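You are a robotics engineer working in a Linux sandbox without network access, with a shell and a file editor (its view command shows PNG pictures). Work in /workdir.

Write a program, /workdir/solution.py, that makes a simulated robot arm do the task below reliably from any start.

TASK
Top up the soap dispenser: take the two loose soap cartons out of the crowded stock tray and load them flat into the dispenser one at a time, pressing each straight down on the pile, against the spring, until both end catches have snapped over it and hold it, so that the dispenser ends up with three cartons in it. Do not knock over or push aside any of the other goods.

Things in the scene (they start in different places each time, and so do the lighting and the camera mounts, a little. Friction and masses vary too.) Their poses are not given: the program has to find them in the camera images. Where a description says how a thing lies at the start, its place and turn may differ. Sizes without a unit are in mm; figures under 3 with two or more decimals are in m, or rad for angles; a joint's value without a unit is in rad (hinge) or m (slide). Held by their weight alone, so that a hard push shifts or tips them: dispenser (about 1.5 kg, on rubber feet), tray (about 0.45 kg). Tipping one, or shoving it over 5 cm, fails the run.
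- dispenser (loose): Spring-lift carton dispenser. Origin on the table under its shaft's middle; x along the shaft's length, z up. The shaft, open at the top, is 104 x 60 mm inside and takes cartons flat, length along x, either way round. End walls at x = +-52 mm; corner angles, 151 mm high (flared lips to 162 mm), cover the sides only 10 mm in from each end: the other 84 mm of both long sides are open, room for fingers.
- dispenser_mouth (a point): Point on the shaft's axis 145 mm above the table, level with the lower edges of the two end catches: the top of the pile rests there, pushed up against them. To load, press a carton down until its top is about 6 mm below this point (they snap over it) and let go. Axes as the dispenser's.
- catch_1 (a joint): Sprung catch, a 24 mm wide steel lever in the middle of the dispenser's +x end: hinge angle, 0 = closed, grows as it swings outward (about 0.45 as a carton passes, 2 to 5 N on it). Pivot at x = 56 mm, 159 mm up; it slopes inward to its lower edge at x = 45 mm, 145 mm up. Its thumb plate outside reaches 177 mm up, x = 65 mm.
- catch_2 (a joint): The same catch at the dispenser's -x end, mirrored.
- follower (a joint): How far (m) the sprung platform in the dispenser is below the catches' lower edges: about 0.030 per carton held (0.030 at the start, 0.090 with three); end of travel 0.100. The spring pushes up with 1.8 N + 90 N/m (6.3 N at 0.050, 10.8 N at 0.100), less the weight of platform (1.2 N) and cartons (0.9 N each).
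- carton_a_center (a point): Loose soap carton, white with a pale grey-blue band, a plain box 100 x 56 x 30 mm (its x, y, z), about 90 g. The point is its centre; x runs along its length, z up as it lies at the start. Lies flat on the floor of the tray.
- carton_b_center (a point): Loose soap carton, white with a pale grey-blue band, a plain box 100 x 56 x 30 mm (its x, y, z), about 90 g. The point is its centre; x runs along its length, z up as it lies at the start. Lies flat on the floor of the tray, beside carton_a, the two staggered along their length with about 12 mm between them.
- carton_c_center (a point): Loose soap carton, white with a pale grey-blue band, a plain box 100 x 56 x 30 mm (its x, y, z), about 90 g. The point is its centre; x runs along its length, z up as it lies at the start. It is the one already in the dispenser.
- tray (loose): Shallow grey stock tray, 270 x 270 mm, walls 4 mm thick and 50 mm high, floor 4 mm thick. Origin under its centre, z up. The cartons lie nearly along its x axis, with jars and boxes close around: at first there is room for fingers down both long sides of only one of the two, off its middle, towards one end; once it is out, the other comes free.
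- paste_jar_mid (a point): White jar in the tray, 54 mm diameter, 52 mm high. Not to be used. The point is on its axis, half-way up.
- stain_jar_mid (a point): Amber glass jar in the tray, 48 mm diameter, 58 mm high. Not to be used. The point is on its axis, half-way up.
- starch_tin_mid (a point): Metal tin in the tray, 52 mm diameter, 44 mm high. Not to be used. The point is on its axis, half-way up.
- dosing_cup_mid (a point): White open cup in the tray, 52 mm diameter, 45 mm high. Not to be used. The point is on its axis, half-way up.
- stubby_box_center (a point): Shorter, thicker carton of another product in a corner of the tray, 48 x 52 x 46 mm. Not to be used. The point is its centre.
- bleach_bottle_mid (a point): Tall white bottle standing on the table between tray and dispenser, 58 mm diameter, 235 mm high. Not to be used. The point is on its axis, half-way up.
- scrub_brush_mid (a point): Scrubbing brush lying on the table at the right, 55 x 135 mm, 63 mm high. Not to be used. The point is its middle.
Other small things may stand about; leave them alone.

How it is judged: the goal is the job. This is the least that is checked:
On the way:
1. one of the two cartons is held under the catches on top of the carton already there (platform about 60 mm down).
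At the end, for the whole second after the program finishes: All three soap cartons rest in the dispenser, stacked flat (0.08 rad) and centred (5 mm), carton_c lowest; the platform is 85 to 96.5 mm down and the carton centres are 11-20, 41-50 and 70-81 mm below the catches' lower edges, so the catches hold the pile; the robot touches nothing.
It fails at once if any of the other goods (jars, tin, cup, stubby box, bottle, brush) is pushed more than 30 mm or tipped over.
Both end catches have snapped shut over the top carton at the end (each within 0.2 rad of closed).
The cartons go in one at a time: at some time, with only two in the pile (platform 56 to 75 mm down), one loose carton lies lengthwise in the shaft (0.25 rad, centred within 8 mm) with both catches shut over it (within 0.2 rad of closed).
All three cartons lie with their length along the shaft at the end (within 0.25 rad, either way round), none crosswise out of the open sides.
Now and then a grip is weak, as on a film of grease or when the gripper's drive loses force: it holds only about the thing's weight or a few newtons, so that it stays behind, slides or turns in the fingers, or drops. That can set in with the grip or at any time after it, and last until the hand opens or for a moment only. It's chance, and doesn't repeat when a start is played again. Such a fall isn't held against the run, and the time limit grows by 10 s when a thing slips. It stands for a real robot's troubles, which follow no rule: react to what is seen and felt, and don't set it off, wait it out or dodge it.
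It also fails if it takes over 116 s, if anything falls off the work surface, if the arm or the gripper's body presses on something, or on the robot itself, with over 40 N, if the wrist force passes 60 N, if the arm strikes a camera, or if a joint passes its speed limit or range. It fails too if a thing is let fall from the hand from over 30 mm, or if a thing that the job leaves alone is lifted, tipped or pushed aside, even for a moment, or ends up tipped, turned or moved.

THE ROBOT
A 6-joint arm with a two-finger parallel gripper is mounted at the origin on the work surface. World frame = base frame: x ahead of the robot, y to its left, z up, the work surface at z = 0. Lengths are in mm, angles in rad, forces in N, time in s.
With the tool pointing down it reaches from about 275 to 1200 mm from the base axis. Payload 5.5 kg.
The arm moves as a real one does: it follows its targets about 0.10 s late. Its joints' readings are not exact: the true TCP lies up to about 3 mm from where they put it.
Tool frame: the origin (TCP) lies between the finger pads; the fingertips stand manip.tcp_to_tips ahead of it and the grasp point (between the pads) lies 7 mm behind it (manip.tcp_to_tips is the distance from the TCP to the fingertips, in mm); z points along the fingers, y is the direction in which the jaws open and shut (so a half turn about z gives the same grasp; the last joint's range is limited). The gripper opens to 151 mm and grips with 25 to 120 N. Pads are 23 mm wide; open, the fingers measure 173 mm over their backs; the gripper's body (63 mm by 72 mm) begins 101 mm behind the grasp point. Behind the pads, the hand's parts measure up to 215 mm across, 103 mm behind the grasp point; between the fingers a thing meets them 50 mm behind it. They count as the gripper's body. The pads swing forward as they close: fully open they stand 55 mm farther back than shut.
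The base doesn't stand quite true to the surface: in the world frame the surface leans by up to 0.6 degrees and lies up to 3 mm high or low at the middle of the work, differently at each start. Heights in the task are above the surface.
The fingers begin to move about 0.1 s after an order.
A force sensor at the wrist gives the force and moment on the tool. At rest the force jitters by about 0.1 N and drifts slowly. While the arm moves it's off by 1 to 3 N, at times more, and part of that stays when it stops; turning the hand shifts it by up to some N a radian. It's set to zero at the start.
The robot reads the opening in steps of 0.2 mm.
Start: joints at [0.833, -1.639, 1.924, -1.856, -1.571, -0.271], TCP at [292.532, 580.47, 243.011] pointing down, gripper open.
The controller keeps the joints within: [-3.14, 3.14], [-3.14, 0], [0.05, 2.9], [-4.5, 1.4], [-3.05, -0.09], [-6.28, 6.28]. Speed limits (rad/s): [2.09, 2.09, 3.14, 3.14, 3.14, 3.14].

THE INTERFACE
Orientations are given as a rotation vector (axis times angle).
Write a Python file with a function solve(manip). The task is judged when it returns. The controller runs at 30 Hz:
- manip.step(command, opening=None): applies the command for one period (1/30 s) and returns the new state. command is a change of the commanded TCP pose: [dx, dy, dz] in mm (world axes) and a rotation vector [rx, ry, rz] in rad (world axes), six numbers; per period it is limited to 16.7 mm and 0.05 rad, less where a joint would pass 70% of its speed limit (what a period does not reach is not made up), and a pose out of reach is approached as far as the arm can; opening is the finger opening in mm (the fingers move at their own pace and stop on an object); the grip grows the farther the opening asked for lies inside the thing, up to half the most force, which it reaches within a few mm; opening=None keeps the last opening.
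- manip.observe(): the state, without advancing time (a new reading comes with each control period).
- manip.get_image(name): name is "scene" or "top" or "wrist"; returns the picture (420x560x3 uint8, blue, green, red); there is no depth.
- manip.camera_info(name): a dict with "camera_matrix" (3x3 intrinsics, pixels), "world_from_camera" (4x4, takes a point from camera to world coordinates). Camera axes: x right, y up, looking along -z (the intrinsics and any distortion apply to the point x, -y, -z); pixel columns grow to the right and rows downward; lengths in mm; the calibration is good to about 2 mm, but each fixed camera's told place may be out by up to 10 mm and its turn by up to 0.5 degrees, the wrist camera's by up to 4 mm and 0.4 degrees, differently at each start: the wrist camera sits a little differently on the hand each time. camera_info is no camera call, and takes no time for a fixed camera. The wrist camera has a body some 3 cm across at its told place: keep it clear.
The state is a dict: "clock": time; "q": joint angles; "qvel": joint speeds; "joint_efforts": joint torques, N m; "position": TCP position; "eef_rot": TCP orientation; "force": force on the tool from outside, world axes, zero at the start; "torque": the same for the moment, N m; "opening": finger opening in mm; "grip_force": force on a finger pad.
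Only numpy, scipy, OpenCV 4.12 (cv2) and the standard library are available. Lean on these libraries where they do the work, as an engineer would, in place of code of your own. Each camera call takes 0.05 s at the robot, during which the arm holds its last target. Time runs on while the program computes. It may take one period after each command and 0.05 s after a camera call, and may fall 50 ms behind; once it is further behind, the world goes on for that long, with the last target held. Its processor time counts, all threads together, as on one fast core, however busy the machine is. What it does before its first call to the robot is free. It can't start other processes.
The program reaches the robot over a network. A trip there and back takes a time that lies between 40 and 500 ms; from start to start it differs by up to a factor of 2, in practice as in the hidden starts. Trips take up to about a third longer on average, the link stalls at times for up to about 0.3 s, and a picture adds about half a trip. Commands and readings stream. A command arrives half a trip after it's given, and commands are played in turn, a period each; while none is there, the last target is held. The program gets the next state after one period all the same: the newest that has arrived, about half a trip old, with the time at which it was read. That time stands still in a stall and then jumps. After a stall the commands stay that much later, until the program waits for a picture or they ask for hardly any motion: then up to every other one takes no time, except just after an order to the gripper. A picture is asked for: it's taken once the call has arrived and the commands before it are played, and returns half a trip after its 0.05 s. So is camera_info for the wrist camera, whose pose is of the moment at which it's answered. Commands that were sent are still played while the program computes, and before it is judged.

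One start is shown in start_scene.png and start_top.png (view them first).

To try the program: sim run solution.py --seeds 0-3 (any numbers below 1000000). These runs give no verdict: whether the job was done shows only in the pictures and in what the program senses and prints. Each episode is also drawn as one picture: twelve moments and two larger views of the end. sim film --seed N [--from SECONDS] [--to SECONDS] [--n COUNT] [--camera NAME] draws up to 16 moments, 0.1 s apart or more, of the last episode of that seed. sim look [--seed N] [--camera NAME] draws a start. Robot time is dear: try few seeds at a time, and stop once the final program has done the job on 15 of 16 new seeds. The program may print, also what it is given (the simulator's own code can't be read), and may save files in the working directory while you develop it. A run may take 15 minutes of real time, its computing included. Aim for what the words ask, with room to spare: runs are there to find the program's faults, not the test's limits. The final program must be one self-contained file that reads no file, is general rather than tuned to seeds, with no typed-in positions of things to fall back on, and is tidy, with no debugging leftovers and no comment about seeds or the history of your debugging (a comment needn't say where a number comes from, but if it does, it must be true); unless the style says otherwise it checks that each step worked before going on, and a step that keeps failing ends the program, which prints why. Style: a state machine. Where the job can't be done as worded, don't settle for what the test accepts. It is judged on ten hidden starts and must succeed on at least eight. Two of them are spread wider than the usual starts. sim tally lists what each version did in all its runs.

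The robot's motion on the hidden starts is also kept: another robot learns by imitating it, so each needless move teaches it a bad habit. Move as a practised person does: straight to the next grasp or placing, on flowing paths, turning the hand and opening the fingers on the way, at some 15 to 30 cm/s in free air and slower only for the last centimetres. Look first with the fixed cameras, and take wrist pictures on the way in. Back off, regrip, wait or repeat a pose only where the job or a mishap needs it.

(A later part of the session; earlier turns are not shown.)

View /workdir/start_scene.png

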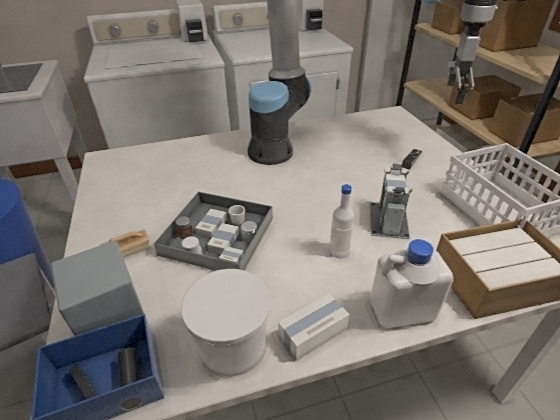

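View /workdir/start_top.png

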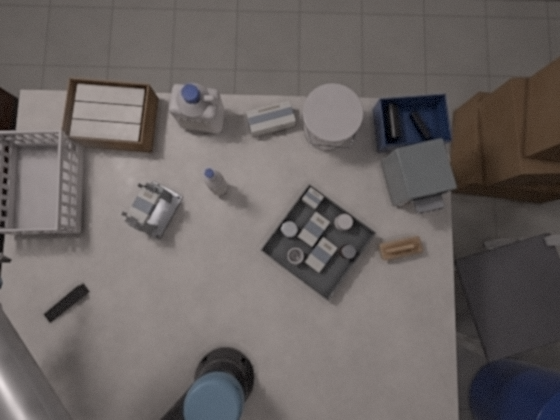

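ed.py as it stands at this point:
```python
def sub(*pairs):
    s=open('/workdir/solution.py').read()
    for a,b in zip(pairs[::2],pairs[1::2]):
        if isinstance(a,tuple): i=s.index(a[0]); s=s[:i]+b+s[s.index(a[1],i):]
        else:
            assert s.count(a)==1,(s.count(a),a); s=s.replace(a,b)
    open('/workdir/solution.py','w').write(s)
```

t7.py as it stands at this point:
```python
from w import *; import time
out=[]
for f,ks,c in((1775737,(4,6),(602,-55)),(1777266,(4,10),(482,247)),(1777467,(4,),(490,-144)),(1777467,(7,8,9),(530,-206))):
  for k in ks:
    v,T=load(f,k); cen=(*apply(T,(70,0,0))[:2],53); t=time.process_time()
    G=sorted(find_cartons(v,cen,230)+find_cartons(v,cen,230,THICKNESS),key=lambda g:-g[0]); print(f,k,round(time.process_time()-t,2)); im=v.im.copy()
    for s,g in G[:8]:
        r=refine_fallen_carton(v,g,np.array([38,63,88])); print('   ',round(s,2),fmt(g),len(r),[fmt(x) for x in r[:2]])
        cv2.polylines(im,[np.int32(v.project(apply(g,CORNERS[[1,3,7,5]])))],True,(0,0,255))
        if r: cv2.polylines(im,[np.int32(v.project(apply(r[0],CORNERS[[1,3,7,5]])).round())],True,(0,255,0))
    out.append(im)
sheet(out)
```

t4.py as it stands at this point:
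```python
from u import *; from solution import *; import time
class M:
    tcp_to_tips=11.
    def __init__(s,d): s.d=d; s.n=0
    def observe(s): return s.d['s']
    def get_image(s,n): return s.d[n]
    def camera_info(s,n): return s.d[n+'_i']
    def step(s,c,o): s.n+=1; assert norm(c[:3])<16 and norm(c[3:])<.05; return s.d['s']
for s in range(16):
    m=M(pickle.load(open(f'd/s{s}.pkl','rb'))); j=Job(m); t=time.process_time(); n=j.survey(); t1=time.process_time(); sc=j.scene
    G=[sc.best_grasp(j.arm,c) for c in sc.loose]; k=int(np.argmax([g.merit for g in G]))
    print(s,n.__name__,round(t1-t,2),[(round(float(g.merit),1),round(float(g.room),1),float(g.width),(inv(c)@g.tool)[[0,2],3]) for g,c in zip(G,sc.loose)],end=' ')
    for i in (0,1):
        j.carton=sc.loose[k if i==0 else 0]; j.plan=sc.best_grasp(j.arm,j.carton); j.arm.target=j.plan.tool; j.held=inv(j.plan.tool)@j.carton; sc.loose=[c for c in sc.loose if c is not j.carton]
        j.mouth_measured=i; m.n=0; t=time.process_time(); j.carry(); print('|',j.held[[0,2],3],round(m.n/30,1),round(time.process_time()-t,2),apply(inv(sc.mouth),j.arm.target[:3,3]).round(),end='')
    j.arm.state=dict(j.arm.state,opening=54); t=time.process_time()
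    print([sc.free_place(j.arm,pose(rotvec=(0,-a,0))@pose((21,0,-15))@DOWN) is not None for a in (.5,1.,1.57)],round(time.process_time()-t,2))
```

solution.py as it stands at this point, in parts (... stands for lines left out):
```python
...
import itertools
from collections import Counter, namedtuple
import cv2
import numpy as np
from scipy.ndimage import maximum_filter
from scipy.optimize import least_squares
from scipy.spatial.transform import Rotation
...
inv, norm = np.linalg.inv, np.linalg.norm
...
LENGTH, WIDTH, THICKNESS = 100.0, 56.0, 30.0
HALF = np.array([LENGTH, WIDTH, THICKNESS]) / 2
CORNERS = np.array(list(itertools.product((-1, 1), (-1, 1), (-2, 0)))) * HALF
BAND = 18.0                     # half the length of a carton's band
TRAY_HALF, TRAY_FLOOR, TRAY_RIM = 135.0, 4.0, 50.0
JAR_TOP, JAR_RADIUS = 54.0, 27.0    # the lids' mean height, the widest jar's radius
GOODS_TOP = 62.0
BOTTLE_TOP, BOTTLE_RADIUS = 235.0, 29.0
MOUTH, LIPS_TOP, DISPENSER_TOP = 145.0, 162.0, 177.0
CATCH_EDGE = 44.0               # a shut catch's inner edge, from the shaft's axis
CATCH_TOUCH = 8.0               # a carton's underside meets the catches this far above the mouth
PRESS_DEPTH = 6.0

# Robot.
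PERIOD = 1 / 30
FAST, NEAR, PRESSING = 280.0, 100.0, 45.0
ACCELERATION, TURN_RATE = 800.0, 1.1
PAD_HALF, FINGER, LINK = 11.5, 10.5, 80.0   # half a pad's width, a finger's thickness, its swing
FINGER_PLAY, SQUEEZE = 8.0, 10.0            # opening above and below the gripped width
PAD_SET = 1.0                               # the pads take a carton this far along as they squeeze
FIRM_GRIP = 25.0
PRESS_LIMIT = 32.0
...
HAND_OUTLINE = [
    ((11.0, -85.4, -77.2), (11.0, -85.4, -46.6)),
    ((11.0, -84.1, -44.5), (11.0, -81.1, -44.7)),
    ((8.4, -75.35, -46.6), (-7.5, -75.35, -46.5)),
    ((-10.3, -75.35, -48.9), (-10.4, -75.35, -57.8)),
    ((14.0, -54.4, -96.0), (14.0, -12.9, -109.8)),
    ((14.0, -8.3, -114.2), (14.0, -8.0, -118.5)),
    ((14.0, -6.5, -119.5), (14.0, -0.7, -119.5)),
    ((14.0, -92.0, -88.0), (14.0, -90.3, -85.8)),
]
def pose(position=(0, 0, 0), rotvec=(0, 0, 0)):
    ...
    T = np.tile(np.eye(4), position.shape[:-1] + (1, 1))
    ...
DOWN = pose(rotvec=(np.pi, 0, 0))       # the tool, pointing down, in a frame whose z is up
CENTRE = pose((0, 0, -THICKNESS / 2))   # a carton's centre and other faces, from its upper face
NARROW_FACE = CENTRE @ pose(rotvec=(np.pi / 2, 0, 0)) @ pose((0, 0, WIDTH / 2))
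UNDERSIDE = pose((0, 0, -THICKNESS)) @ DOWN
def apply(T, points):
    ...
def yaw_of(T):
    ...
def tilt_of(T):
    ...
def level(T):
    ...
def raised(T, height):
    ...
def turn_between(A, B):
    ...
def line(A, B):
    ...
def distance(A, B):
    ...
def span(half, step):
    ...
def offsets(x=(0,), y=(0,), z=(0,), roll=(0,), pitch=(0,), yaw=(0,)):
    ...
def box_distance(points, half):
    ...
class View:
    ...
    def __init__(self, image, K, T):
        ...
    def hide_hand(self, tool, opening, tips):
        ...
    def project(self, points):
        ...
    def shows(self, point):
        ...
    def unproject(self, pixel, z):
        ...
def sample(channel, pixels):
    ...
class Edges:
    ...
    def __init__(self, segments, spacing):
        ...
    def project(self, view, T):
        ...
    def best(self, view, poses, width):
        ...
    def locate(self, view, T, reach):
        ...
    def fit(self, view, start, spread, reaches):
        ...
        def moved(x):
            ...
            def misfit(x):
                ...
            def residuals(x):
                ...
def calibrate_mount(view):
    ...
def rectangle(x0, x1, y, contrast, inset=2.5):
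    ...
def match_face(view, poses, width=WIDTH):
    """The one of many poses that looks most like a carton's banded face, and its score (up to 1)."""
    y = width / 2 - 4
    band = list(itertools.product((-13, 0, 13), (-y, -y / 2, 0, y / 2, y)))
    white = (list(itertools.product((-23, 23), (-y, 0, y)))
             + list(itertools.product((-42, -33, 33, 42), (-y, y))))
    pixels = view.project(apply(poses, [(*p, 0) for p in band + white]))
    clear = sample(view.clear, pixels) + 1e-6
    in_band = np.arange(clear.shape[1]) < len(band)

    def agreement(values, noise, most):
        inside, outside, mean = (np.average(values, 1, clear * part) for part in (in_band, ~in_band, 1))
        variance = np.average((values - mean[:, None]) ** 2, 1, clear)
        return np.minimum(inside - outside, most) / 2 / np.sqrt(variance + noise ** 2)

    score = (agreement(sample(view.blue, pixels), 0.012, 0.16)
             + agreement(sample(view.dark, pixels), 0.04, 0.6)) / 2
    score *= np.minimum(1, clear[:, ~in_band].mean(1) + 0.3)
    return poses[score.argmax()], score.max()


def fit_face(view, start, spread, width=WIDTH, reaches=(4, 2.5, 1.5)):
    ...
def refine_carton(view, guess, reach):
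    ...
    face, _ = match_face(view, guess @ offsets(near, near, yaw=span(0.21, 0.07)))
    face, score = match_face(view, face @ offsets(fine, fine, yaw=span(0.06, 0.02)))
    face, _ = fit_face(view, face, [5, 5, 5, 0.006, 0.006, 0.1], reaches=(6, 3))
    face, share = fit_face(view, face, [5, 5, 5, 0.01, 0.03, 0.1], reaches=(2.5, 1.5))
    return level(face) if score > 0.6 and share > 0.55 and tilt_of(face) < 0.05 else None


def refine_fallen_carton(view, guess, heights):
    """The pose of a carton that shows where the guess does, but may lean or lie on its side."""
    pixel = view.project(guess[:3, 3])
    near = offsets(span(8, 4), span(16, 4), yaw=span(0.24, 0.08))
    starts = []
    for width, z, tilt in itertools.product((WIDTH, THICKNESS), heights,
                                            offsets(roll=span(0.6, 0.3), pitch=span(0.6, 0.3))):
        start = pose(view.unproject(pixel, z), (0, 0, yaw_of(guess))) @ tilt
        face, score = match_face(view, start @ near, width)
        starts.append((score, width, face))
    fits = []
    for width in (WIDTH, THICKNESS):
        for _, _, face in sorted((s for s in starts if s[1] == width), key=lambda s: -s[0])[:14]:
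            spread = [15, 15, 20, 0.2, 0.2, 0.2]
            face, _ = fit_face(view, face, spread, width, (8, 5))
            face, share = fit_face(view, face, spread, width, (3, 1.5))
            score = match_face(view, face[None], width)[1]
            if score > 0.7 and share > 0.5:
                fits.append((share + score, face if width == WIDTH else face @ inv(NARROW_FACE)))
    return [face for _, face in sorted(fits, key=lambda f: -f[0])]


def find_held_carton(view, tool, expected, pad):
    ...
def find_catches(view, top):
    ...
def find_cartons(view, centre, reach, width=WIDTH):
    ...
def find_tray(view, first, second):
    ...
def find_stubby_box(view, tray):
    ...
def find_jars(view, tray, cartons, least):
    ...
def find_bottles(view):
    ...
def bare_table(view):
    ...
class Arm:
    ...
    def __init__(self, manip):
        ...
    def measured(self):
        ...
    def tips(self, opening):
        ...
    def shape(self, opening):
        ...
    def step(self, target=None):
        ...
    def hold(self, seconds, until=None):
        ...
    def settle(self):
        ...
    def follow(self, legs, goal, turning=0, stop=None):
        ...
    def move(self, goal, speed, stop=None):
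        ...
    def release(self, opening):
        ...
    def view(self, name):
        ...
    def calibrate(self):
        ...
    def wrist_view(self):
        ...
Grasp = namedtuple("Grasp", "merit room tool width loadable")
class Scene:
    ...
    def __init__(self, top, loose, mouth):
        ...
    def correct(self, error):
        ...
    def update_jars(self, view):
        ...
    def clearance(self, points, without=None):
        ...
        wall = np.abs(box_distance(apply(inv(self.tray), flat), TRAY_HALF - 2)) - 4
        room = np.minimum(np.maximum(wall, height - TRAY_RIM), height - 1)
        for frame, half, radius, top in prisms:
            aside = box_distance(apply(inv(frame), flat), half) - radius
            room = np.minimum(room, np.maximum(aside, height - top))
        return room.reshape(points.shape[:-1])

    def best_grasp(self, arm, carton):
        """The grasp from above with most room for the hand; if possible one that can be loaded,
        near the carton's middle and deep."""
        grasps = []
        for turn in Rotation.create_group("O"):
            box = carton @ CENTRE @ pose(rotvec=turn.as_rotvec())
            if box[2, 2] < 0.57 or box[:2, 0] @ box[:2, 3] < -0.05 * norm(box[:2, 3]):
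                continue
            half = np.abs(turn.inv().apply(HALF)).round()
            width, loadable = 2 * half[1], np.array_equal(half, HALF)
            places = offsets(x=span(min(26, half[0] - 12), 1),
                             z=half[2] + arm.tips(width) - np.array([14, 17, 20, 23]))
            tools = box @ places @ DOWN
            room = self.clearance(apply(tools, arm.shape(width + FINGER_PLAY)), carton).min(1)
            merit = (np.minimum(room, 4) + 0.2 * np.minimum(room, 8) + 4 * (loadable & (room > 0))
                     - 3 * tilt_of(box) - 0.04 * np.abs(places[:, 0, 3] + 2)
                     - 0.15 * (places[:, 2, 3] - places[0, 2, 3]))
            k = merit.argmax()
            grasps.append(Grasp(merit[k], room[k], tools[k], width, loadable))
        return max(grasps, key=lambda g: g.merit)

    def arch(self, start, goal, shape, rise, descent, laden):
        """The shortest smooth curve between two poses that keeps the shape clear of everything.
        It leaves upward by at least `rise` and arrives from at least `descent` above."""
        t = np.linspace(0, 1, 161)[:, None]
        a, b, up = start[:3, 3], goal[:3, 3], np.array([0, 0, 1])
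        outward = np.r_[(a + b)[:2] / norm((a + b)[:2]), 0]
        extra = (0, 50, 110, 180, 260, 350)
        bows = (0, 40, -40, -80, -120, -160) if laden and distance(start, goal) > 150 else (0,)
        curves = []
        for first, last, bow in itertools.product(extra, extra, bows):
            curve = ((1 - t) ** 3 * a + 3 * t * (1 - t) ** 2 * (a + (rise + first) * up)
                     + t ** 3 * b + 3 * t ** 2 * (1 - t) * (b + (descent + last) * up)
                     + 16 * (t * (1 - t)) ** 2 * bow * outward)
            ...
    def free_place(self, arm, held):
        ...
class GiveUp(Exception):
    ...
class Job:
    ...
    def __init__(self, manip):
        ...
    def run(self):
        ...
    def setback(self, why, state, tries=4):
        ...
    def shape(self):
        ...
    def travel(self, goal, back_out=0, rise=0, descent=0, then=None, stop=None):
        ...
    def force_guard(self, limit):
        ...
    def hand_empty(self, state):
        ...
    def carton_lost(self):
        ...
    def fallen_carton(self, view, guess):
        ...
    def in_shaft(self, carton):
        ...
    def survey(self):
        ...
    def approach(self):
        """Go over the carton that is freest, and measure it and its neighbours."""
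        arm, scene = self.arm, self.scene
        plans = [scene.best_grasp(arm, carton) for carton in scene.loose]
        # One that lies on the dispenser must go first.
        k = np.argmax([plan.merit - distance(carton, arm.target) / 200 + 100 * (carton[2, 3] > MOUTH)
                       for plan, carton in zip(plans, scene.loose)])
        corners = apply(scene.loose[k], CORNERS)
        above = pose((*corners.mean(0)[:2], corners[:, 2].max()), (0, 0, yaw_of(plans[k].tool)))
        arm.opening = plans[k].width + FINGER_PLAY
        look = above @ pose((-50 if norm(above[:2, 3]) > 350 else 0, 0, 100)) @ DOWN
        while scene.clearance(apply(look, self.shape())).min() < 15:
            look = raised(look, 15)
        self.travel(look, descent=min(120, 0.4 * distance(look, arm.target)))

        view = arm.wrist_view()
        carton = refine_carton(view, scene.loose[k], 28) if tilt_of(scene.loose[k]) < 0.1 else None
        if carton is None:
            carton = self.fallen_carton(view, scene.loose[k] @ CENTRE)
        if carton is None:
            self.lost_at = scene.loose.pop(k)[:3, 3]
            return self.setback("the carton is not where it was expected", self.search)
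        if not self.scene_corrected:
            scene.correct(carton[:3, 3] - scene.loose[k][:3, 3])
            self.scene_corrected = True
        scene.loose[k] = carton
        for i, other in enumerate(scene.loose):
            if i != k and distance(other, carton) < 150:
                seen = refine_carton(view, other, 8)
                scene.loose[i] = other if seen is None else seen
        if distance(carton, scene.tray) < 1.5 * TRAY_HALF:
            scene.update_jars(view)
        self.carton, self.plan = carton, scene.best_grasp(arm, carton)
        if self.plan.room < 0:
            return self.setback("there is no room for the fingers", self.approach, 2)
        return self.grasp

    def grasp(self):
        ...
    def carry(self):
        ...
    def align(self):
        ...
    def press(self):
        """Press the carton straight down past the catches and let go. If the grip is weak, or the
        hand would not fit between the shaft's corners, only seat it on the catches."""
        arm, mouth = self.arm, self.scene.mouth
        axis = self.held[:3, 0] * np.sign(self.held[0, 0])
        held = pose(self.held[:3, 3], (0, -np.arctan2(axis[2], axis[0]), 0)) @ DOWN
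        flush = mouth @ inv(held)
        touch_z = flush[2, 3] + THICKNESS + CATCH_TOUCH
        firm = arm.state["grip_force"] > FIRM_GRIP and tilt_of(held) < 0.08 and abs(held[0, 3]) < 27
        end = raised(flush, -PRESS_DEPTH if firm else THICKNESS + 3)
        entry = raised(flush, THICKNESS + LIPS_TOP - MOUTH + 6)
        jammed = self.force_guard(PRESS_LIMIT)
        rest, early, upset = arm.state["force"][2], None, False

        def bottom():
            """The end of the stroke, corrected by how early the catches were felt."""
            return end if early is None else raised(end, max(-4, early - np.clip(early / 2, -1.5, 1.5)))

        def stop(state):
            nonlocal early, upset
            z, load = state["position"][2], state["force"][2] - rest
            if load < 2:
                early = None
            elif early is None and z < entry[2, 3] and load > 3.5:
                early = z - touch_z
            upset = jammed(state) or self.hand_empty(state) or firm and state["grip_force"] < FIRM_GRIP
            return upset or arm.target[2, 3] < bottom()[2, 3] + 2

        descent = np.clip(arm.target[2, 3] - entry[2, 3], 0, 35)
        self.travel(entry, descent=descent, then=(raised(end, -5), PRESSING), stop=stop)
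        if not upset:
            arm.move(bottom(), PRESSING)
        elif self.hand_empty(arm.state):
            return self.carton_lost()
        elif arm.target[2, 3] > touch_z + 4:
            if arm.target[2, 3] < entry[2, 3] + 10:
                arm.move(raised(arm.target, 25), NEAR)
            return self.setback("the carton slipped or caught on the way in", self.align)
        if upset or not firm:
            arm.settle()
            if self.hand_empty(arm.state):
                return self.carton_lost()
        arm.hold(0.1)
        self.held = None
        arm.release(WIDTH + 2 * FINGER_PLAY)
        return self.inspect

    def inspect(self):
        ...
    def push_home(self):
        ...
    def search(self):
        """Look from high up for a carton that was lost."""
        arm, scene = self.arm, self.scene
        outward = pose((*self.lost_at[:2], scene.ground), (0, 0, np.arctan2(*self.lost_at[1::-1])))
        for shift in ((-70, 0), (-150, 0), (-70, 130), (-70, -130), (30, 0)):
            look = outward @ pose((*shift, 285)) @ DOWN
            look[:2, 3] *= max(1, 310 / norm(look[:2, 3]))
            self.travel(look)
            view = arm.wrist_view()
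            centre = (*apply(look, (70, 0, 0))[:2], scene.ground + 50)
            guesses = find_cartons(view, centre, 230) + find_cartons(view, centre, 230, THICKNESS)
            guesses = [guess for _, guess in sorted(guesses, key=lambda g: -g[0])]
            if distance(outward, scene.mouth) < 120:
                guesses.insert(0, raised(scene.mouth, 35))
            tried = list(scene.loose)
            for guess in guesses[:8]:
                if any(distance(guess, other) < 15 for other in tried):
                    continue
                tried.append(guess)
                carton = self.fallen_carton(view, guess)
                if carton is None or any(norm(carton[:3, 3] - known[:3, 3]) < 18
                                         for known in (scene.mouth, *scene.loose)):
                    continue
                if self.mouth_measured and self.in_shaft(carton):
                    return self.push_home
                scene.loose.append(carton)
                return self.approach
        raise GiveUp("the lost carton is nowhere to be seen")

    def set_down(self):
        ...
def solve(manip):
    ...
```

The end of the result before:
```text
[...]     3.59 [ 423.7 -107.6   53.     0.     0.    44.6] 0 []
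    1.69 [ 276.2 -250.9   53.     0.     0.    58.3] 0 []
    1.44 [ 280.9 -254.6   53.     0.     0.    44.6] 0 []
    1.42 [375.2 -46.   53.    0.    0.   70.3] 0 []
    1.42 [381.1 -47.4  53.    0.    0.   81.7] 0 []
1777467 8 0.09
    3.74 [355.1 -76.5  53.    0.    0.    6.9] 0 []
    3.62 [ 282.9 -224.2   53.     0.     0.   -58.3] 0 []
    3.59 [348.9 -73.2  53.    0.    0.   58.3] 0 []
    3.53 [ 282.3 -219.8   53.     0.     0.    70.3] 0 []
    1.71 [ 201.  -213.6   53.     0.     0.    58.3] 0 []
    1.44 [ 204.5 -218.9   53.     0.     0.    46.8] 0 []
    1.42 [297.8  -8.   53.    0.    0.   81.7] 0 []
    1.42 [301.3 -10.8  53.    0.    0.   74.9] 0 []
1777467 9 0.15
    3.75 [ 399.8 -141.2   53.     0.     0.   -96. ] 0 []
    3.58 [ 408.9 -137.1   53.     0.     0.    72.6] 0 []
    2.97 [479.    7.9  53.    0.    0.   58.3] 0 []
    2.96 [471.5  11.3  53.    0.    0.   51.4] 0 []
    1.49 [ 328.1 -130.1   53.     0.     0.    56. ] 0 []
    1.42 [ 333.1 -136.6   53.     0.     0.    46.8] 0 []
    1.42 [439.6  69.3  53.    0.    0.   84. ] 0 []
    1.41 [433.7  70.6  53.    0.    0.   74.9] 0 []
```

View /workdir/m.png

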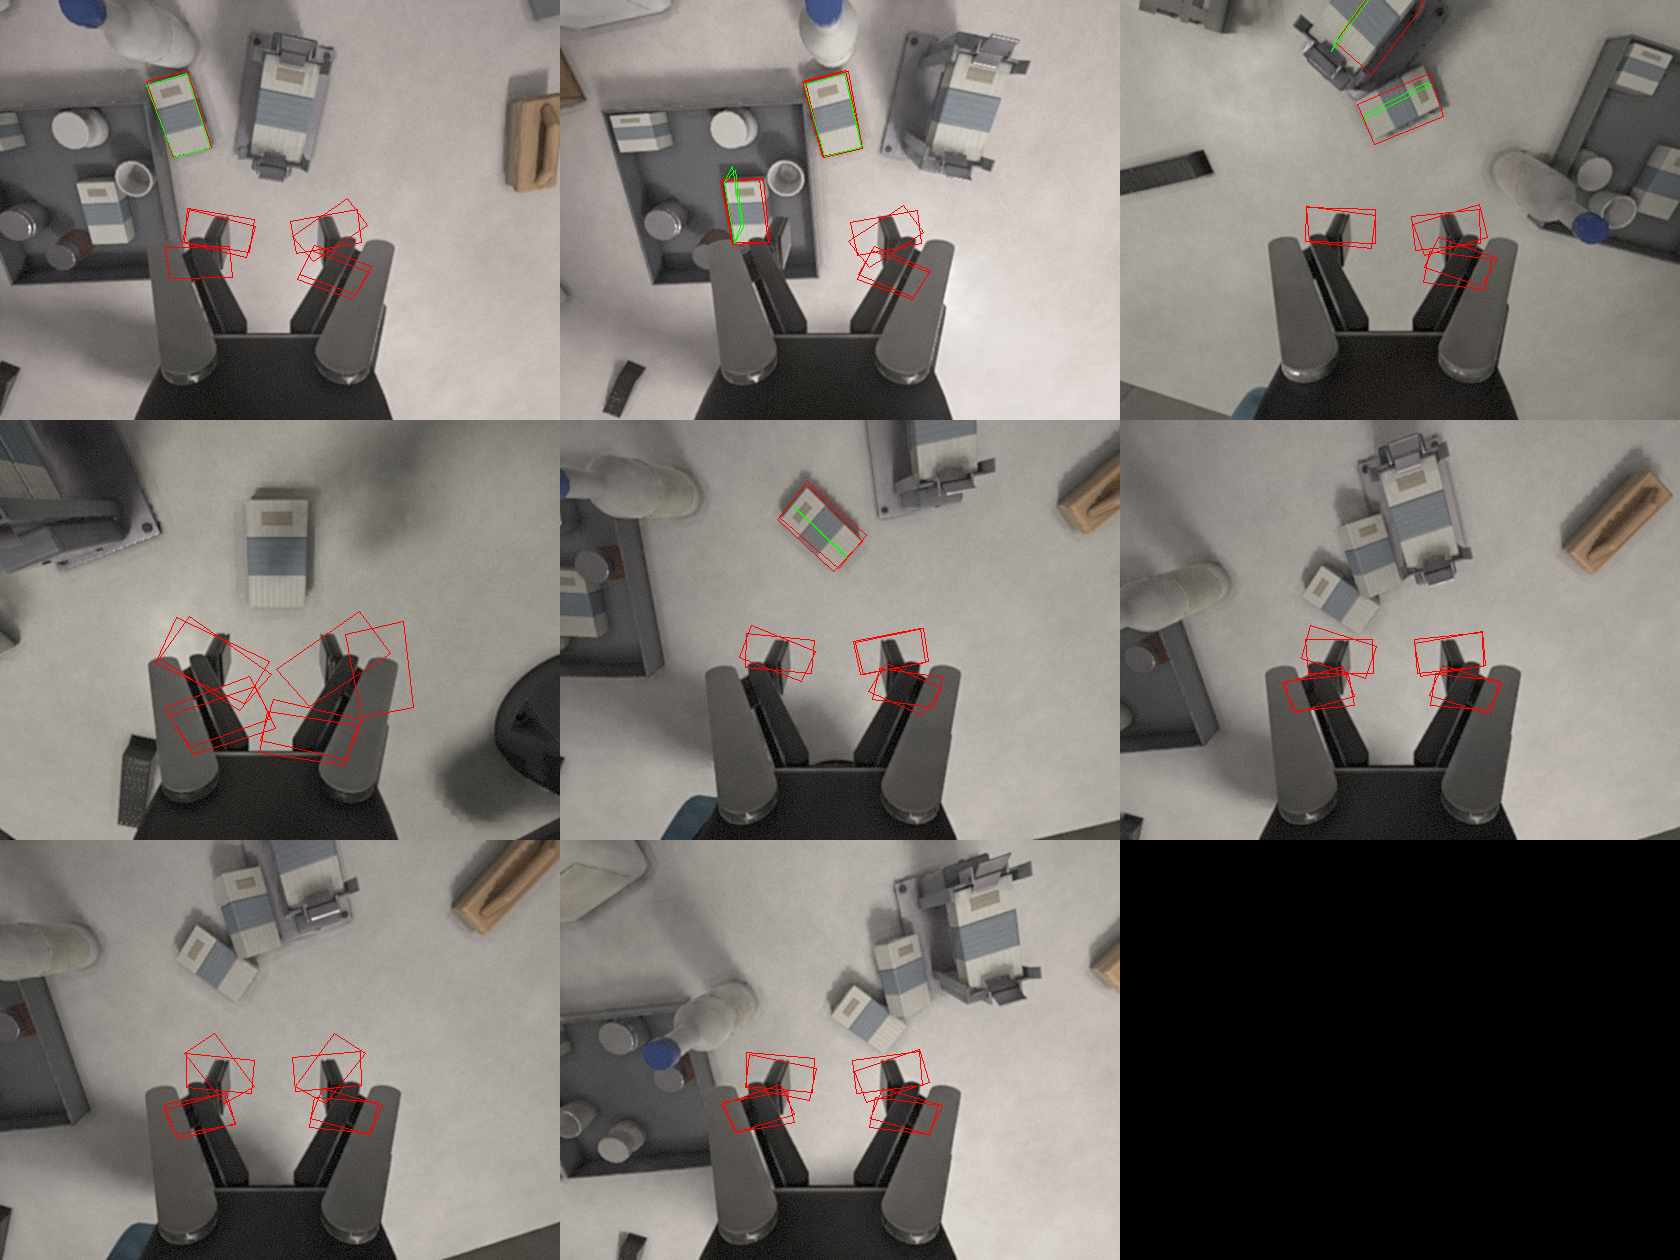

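```bash
cd /workdir; python3 - <<'E'
from ed import sub
sub("        return np.minimum(inside - outside, most) / 2 / np.sqrt(variance + noise ** 2)\n",
"        return np.minimum(inside - outside, most) * np.sqrt(part * (1 - part) / (variance + noise ** 2))\n",
"clear * part) for part in (in_band, ~in_band, 1))","clear * w) for w in (in_band, ~in_band, 1))",
"    in_band = np.arange(clear.shape[1]) < len(band)\n","    in_band = np.arange(clear.shape[1]) < len(band)\n    part = clear[:, in_band].sum(1) / clear.sum(1)\n",
"clear[:, ~in_band].mean(1) + 0.3","clear.mean(1) + 0.3",
"def refine_fallen_carton",'''def band_ends(view, carton):
    """How clearly the band, which runs all round, ends at the carton's outline on both sides (0 to 1)."""
    girth = view.project(apply(carton, CORNERS[:4] * (0, 1, 1)))
    along = np.diff(view.project(apply(carton, [(0, 0, 0), (1, 0, 0)])), axis=0)[0]
    across = along[::-1] * (1, -1) / norm(along)
    steps = []
    for out in (across, -across):
        rim = girth[np.argmax(girth @ out)] + np.outer(span(12, 3), along)
        inside, outside = sample(view.blue, np.array([rim - 3 * out, rim + 3 * out])).mean(1)
        steps.append(np.clip((inside - outside) / 0.06, 0, 1))
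    return np.mean(steps)


def refine_fallen_carton''',
"                fits.append((share + score, face if width == WIDTH else face @ inv(NARROW_FACE)))\n",
"                carton = face if width == WIDTH else face @ inv(NARROW_FACE)\n                fits.append((share + score + band_ends(view, carton) - 0.3 * tilt_of(face), carton))\n",
'''"""The pose of a carton that shows where the guess does, but may lean or lie on its side."""''','''"""Poses, best first, of a carton that shows where the guess does but may lean or lie on its side."""''',
("    def best_grasp","    def arch"),'''    def best_grasp(self, arm, carton):
        """The grasp from above with most room for the hand; if possible one that can be loaded,
        near the carton's middle and deep. The hand leans only if there is no room otherwise."""
        grasps = []
        for lean in (0, -0.3, 0.3, -0.6, 0.6):
            for turn in Rotation.create_group("O"):
                box = carton @ CENTRE @ pose(rotvec=turn.as_rotvec())
                if box[2, 2] > 0.57 and box[:2, 0] @ box[:2, 3] > -0.15 * norm(box[:2, 3]):
                    half = np.abs(turn.inv().apply(HALF)).round()
                    grasps.append(self.grasp_across(arm, carton, box, half, lean))
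            best = max(grasps, key=lambda g: g.merit)
            if best.room > 2:
                break
        return best

    def grasp_across(self, arm, carton, box, half, lean):
        """The best grasp across the y axis of a box with the given pose and half sizes."""
        width = 2 * half[1]
        places = offsets(x=span(half[0] - 8, 1), z=half[2] - np.array([14, 17, 20, 23]), pitch=(lean,))
        along, depth = places[:, 0, 3], half[2] - places[:, 2, 3]
        tools = box @ places @ pose((0, 0, arm.tips(width))) @ DOWN
        room = self.clearance(apply(tools, arm.shape(width + FINGER_PLAY)), carton).min(1)
        loadable = (np.array_equal(half, HALF) and lean == 0) & (np.abs(along) <= SHAFT_GRIP)
        merit = (np.minimum(room, 4) + 0.2 * np.minimum(room, 8) + 5 * (loadable & (room > 0))
                 + 0.15 * depth - 0.04 * np.abs(along + 2) - 3 * tilt_of(tools[0]))
        k = merit.argmax()
        return Grasp(merit[k], room[k], tools[k], width, loadable[k])

''',
"PRESS_DEPTH = 6.0\n","PRESS_DEPTH = 6.0\nSHAFT_GRIP = 26.0               # fingers up to this far off a carton's middle pass the corner angles\n",
"abs(held[0, 3]) < 27","abs(held[0, 3]) < SHAFT_GRIP + 1",
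("        # One that lies on the dispenser","        corners = apply(scene.loose[k]"),'''        # The carton in work keeps its turn while it can be gripped, and one on the dispenser must go first.
        k = np.argmax([plan.merit + 20 * (carton is self.carton and plan.room > 0) + 100 * (carton[2, 3] > MOUTH)
                       for plan, carton in zip(plans, scene.loose)])
''',
"                scene.loose.append(carton)\n                return self.approach\n","                scene.loose.append(carton)\n                return self.approach\n",
"                if self.mouth_measured and self.in_shaft(carton):","                self.carton = carton\n                if self.mouth_measured and self.in_shaft(carton):",
"if self.plan.room < 0","if self.plan.room < -1",
"((-70, 0), (-150, 0), (-70, 130), (-70, -130), (30, 0))","((-50, 0), (-50, 130), (-50, -130), (-170, 0), (50, 0))",
)
E
python3 t7.py | grep -v '0 \[\]'; python3 t4.py | cut -c1-130
```

View /workdir/m.png

```text
1775737 4 0.12
    0.94 [602.1 -61.1  53.    0.    0.   -4.6] 23 [array([601.4, -54.2,  34.4,   0.4,  -0.1,  -3.7]), array([601.4, -54.1,  34.4,   0.2,  -0.1,  -3.7])]
    0.92 [602.1 -53.1  53.    0.    0.   -4.6] 24 [array([601.4, -54.2,  34.4,   0.6,   0. ,  -3.7]), array([601.4, -54.2,  34.5,   0.4,   0.2,  -3.7])]
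    0.91 [507.1  94.8  53.    0.    0.  -18.8] 26 [array([508.5, 110.7,  46.2,  -0.5,  -1.4, -16. ]), array([508.3, 111.6,  44.8,  -0.2,  -1.1, -15.9])]
    0.87 [ 566.8 -191.5   53.     0.     0.   -28. ] 17 [array([ 572.8, -194.6,  149.3,   -0. ,    0.5,  -28.6]), array([ 572.9, -194.5,  149.2,   -3.2,    2.1,  -28.5])]
    0.84 [ 576.5 -176.1   53.     0.     0.   -28. ] 20 [array([ 572.8, -194.5,  149.4,   -3. ,    1.4,  -28.5]), array([ 572.8, -194.6,  149.2,   -2.8,    2. ,  -28.5])]
1775737 6 0.13
    0.94 [511.6 109.2  53.    0.    0.  -15.1] 21 [array([508.5, 113.9,  41.9,  -0.4,  -0.9, -15.5]), array([508.9, 113.2,  43.3,  -0.5,  -1.3, -15.5])]
    0.93 [604.1 -55.4  53.    0.    0.   -4.6] 26 [array([601.8, -54.3,  32.6,  -1.6,   2.7,  -3.7]), array([601.8, -54.3,  32.7,  -1.9,   2.5,  -3.7])]
    0.91 [602.8 -57.2  53.    0.    0.   -6. ] 26 [array([601.8, -54.3,  32.6,  -1.8,   2.7,  -3.7]), array([601.8, -54.4,  32.8,  -1.9,   2.4,  -3.7])]
    0.91 [512.5 113.1  53.    0.    0.  -15.1] 23 [array([508.5, 114. ,  41.7,  -0.2,  -0.9, -15.5]), array([508.6, 113.7,  42.2,  -0.1,  -1.1, -15.6])]
    0.86 [ 562.5 -215.1   53.     0.     0.   -28. ] 24 [array([ 572.8, -195.4,  148.6,   -0.6,    0.6,  -28.6]), array([ 572.8, -195.5,  148.4,   -0.6,    0.6,  -28.7])]
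    0.86 [ 553.9 -233.1   53.     0.     0.   -28. ] 16 [array([ 572.8, -195.4,  148.5,   -0.5,    0.7,  -28.7]), array([ 572.8, -195.4,  148.5,   -0.6,    0.6,  -28.6])]
1777266 4 0.09
    0.92 [553.  322.3  53.    0.    0.    0. ] 22 [array([547.1, 314.9, 148.7,  18.2,  -7.2, -15.6]), array([547.1, 314.9, 148.9,  18.3,  -7.3, -15.6])]
    0.92 [476.8 240.3  53.    0.    0.  -40.9] 26 [array([482.3, 247.7,  38.5,   4.4,   0.8, -36.4]), array([482.3, 247.7,  38.3,   4. ,   1. , -36.4])]
    0.91 [556.  323.1  53.    0.    0.  -12.9] 17 [array([547.1, 314.9, 148.9,  18. ,  -7.1, -15.6]), array([547. , 315. , 149.7,  16. ,  -7.9, -15.7])]
    0.86 [481.8 246.6  53.    0.    0.  -36.3] 23 [array([482.3, 247.7,  38.4,   4.6,   1.2, -36.5]), array([482.3, 247.7,  38.5,   4.5,   0.9, -36.4])]
1777266 10 0.1
    0.91 [376.8 195.6  53.    0.    0.  -28. ] 14 [array([373.6, 195.6,  33.8,   3. ,  -1.1, -34.1]), array([373.6, 195.6,  33.8,   2.9,  -1.1, -34.1])]
    0.9 [375.7 193.4  53.    0.    0.  -34. ] 17 [array([373.6, 195.5,  33.5,   1.6,  -0.8, -34. ]), array([373.6, 195.5,  33.5,   1.6,  -0.9, -34. ])]
1777467 4 0.09
    0.94 [ 491.  -145.1   53.     0.     0.    28. ] 27 [array([ 489.8, -144.1,   34.3,   -0.6,    3.4,   28.3]), array([ 489.9, -144. ,   34.5,   -0.7,    3.8,   28.4])]
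    0.93 [ 493.6 -150.5   53.     0.     0.    30.3] 27 [array([ 489.8, -144.1,   34.3,   -0.7,    3.2,   28.4]), array([ 489.8, -144. ,   34.3,   -1.2,    3.5,   28.3])]
1777467 7 0.12
    0.93 [ 529.2 -215.3   53.     0.     0.    -6.9] 17 [array([ 526.7, -221.9,   45.6,   38.4,   -0.5,  -10.3]), array([ 526.7, -221.8,   45.2,   38.2,   -0.5,  -10.2])]
    0.93 [ 528.8 -209.6   53.     0.     0.     6. ] 18 [array([ 526.7, -221.9,   45.3,   38.4,   -0.5,  -10.3]), array([ 526.7, -221.9,   45.2,   38.2,   -0.4,  -10.2])]
    0.93 [ 490.6 -145.3   53.     0.     0.    28. ] 24 [array([ 489.7, -143.8,   33.9,    0.7,    1.9,   28.1]), array([ 489.8, -143.9,   34. ,    0.9,    1.9,   28.1])]
    0.92 [ 492.3 -148.9   53.     0.     0.    28. ] 23 [array([ 489.8, -143.9,   34. ,    0.8,    1.8,   28.1]), array([ 489.8, -143.9,   34.1,    0.6,    2.1,   28.1])]
    0.89 [ 546.  -304.5   53.     0.     0.    -8.3] 17 [array([ 551.5, -294.1,  148.5,    0.6,   -1.1,   -8.4]), array([ 551.5, -294.1,  148.5,   -0.5,   -0.7,   -8.3])]
    0.86 [ 549.8 -278.7   53.     0.     0.    -8.3] 15 [array([ 551.5, -294.1,  148.5,    0.4,   -0.8,   -8.4]), array([ 551.6, -294. ,  148.9,   -0.4,    3.1,   -8.7])]
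1777467 8 0.08
    0.94 [ 529.1 -204.5   53.     0.     0.     2.3] 16 [array([ 526.8, -221.8,   44.9,   36.4,    0.6,   -9.8]), array([ 526.8, -221.8,   44.4,   36.3,    0.5,   -9.9])]
    0.93 [ 527.2 -216.2   53.     0.     0.   -10.6] 14 [array([ 526.8, -221.8,   44.8,   36.3,    0.7,   -9.8]), array([ 526.8, -221.8,   44.9,   36.4,    0.6,   -9.9])]
    0.93 [ 489.5 -147.4   53.     0.     0.    28. ] 21 [array([ 490.3, -144.2,   33.7,    2.4,    2.3,   28.7]), array([ 490.3, -144.4,   34.2,    2.9,    2.4,   28.8])]
    0.93 [ 492.9 -153.9   53.     0.     0.    31.7] 24 [array([ 490.3, -144.2,   33.5,    2.6,    2. ,   28.7]), array([ 490.3, -144.3,   33.9,    2.8,    2.3,   28.8])]
    0.7 [ 595.1 -220.5   53.     0.     0.    -4.6] 6 [array([ 590.8, -202.6,   35.6,  -74.6,   13. ,   -9.5]), array([ 585. , -202. ,   51.6,  -72.8,   18.3,   -7.4])]
1777467 9 0.15
    0.94 [ 527.7 -222.2   53.     0.     0.    -6.9] 17 [array([ 527.7, -221.4,   48.9,   36.6,   -0.4,   -9.8]), array([ 527.6, -221.6,   48. ,   36.6,   -0.3,   -9.8])]
    0.93 [ 529.7 -210.2   53.     0.     0.    -6.9] 16 [array([ 527.6, -221.6,   48.1,   36.4,   -0.3,   -9.8]), array([ 527.6, -221.6,   48.2,   36.5,   -0.3,   -9.8])]
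    0.92 [ 494.4 -144.6   53.     0.     0.    28. ] 25 [array([ 490.2, -144.7,   34.6,    0.4,   -0.2,   28.2]), array([ 490. , -144.6,   33.7,    0.6,    0.1,   28.2])]
    0.92 [ 497.  -150.    53.     0.     0.    25.7] 22 [array([ 489.9, -144.6,   33.5,    0.7,    0.2,   28.2]), array([ 490.3, -144.7,   34.7,    0.6,   -0.4,   28.2])]
    0.89 [ 532.1 -325.2   53.     0.     0.    -8.3] 17 [array([ 551.6, -294.4,  148.9,   -0.6,   -0.5,   -8.3]), array([ 551.6, -294.4,  149. ,   -0.7,   -0.4,   -8.3])]
    0.85 [ 533.7 -314.2   53.     0.     0.    -6.9] 21 [array([ 551.6, -294.4,  149. ,   -0.7,   -0.5,   -8.2]), array([ 551.6, -294.4,  148.9,   -0.8,   -0.5,   -8.2])]
0 approach 0.38 [(13.5, 8.7, 56.0, array([ 11.  , -17.06])), (13.7, 8.3, 56.0, array([-11.  , -17.06]))] | [ 11.   -17.06] 2.4 0.1
1 approach 0.35 [(10.9, 2.5, 56.0, array([-18.  , -17.06])), (13.0, 8.2, 56.0, array([ 24.  , -17.06]))] | [-24.   -17.06] 1.8 0.0
2 approach 0.37 [(13.3, 8.1, 56.0, array([ 16.  , -17.06])), (12.9, 4.6, 56.0, array([-14.  , -17.06]))] | [-16.   -17.06] 2.4 0.0
3 approach 0.38 [(13.1, 8.0, 56.0, array([ 21.  , -17.06])), (10.8, 3.6, 56.0, array([-17.  ,  -8.06]))] | [-21.   -17.06] 2.2 0.0
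4 approach 0.36 [(12.9, 4.7, 56.0, array([-15.  , -17.06])), (13.2, 8.0, 56.0, array([ 18.  , -17.06]))] | [-18.   -17.06] 1.8 0.0
5 approach 0.38 [(13.3, 7.9, 56.0, array([ 17.  , -17.06])), (12.9, 4.8, 56.0, array([-14.  , -17.06]))] | [-17.   -17.06] 2.4 0.2
6 approach 0.33 [(12.1, 3.6, 56.0, array([-20.  , -17.06])), (13.0, 8.1, 56.0, array([ 24.  , -17.06]))] | [-24.   -17.06] 2.7 0.0
7 approach 0.35 [(12.1, 3.4, 56.0, array([-13.  , -17.06])), (13.2, 8.4, 56.0, array([ 19.  , -17.06]))] | [-19.   -17.06] 2.2 0.0
8 approach 0.35 [(11.5, 2.9, 56.0, array([-13.  , -17.06])), (13.2, 8.1, 56.0, array([ 18.  , -17.06]))] | [-18.   -17.06] 2.3 0.0
9 approach 0.33 [(13.1, 8.1, 56.0, array([ 22.  , -17.06])), (10.8, 2.5, 56.0, array([-17.  , -17.06]))] | [-22.   -17.06] 2.6 0.2
10 approach 0.35 [(13.1, 5.8, 56.0, array([-16.  , -17.06])), (13.2, 8.3, 56.0, array([ 18.  , -17.06]))] | [-18.   -17.06] 2.4 0.
11 approach 0.34 [(12.9, 4.1, 56.0, array([-11.  , -17.06])), (13.3, 8.7, 56.0, array([ 16.  , -17.06]))] | [-16.   -17.06] 2.9 0.
12 approach 0.36 [(12.9, 4.1, 56.0, array([-12.  , -17.06])), (13.3, 8.8, 56.0, array([ 17.  , -17.06]))] | [-17.   -17.06] 1.8 0.
13 approach 0.36 [(13.3, 8.4, 56.0, array([ 17.  , -17.06])), (12.9, 4.4, 56.0, array([-12.  , -17.06]))] | [-17.   -17.06] 3.3 0.
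14 approach 0.34 [(12.9, 4.8, 56.0, array([-15.  , -17.06])), (13.2, 8.4, 56.0, array([ 18.  , -17.06]))] | [-18.   -17.06] 2.0 0.
15 approach 0.34 [(13.1, 5.9, 56.0, array([-14.  , -17.06])), (13.3, 8.3, 56.0, array([ 17.  , -17.06]))] | [-17.   -17.06] 2.4 0.
```

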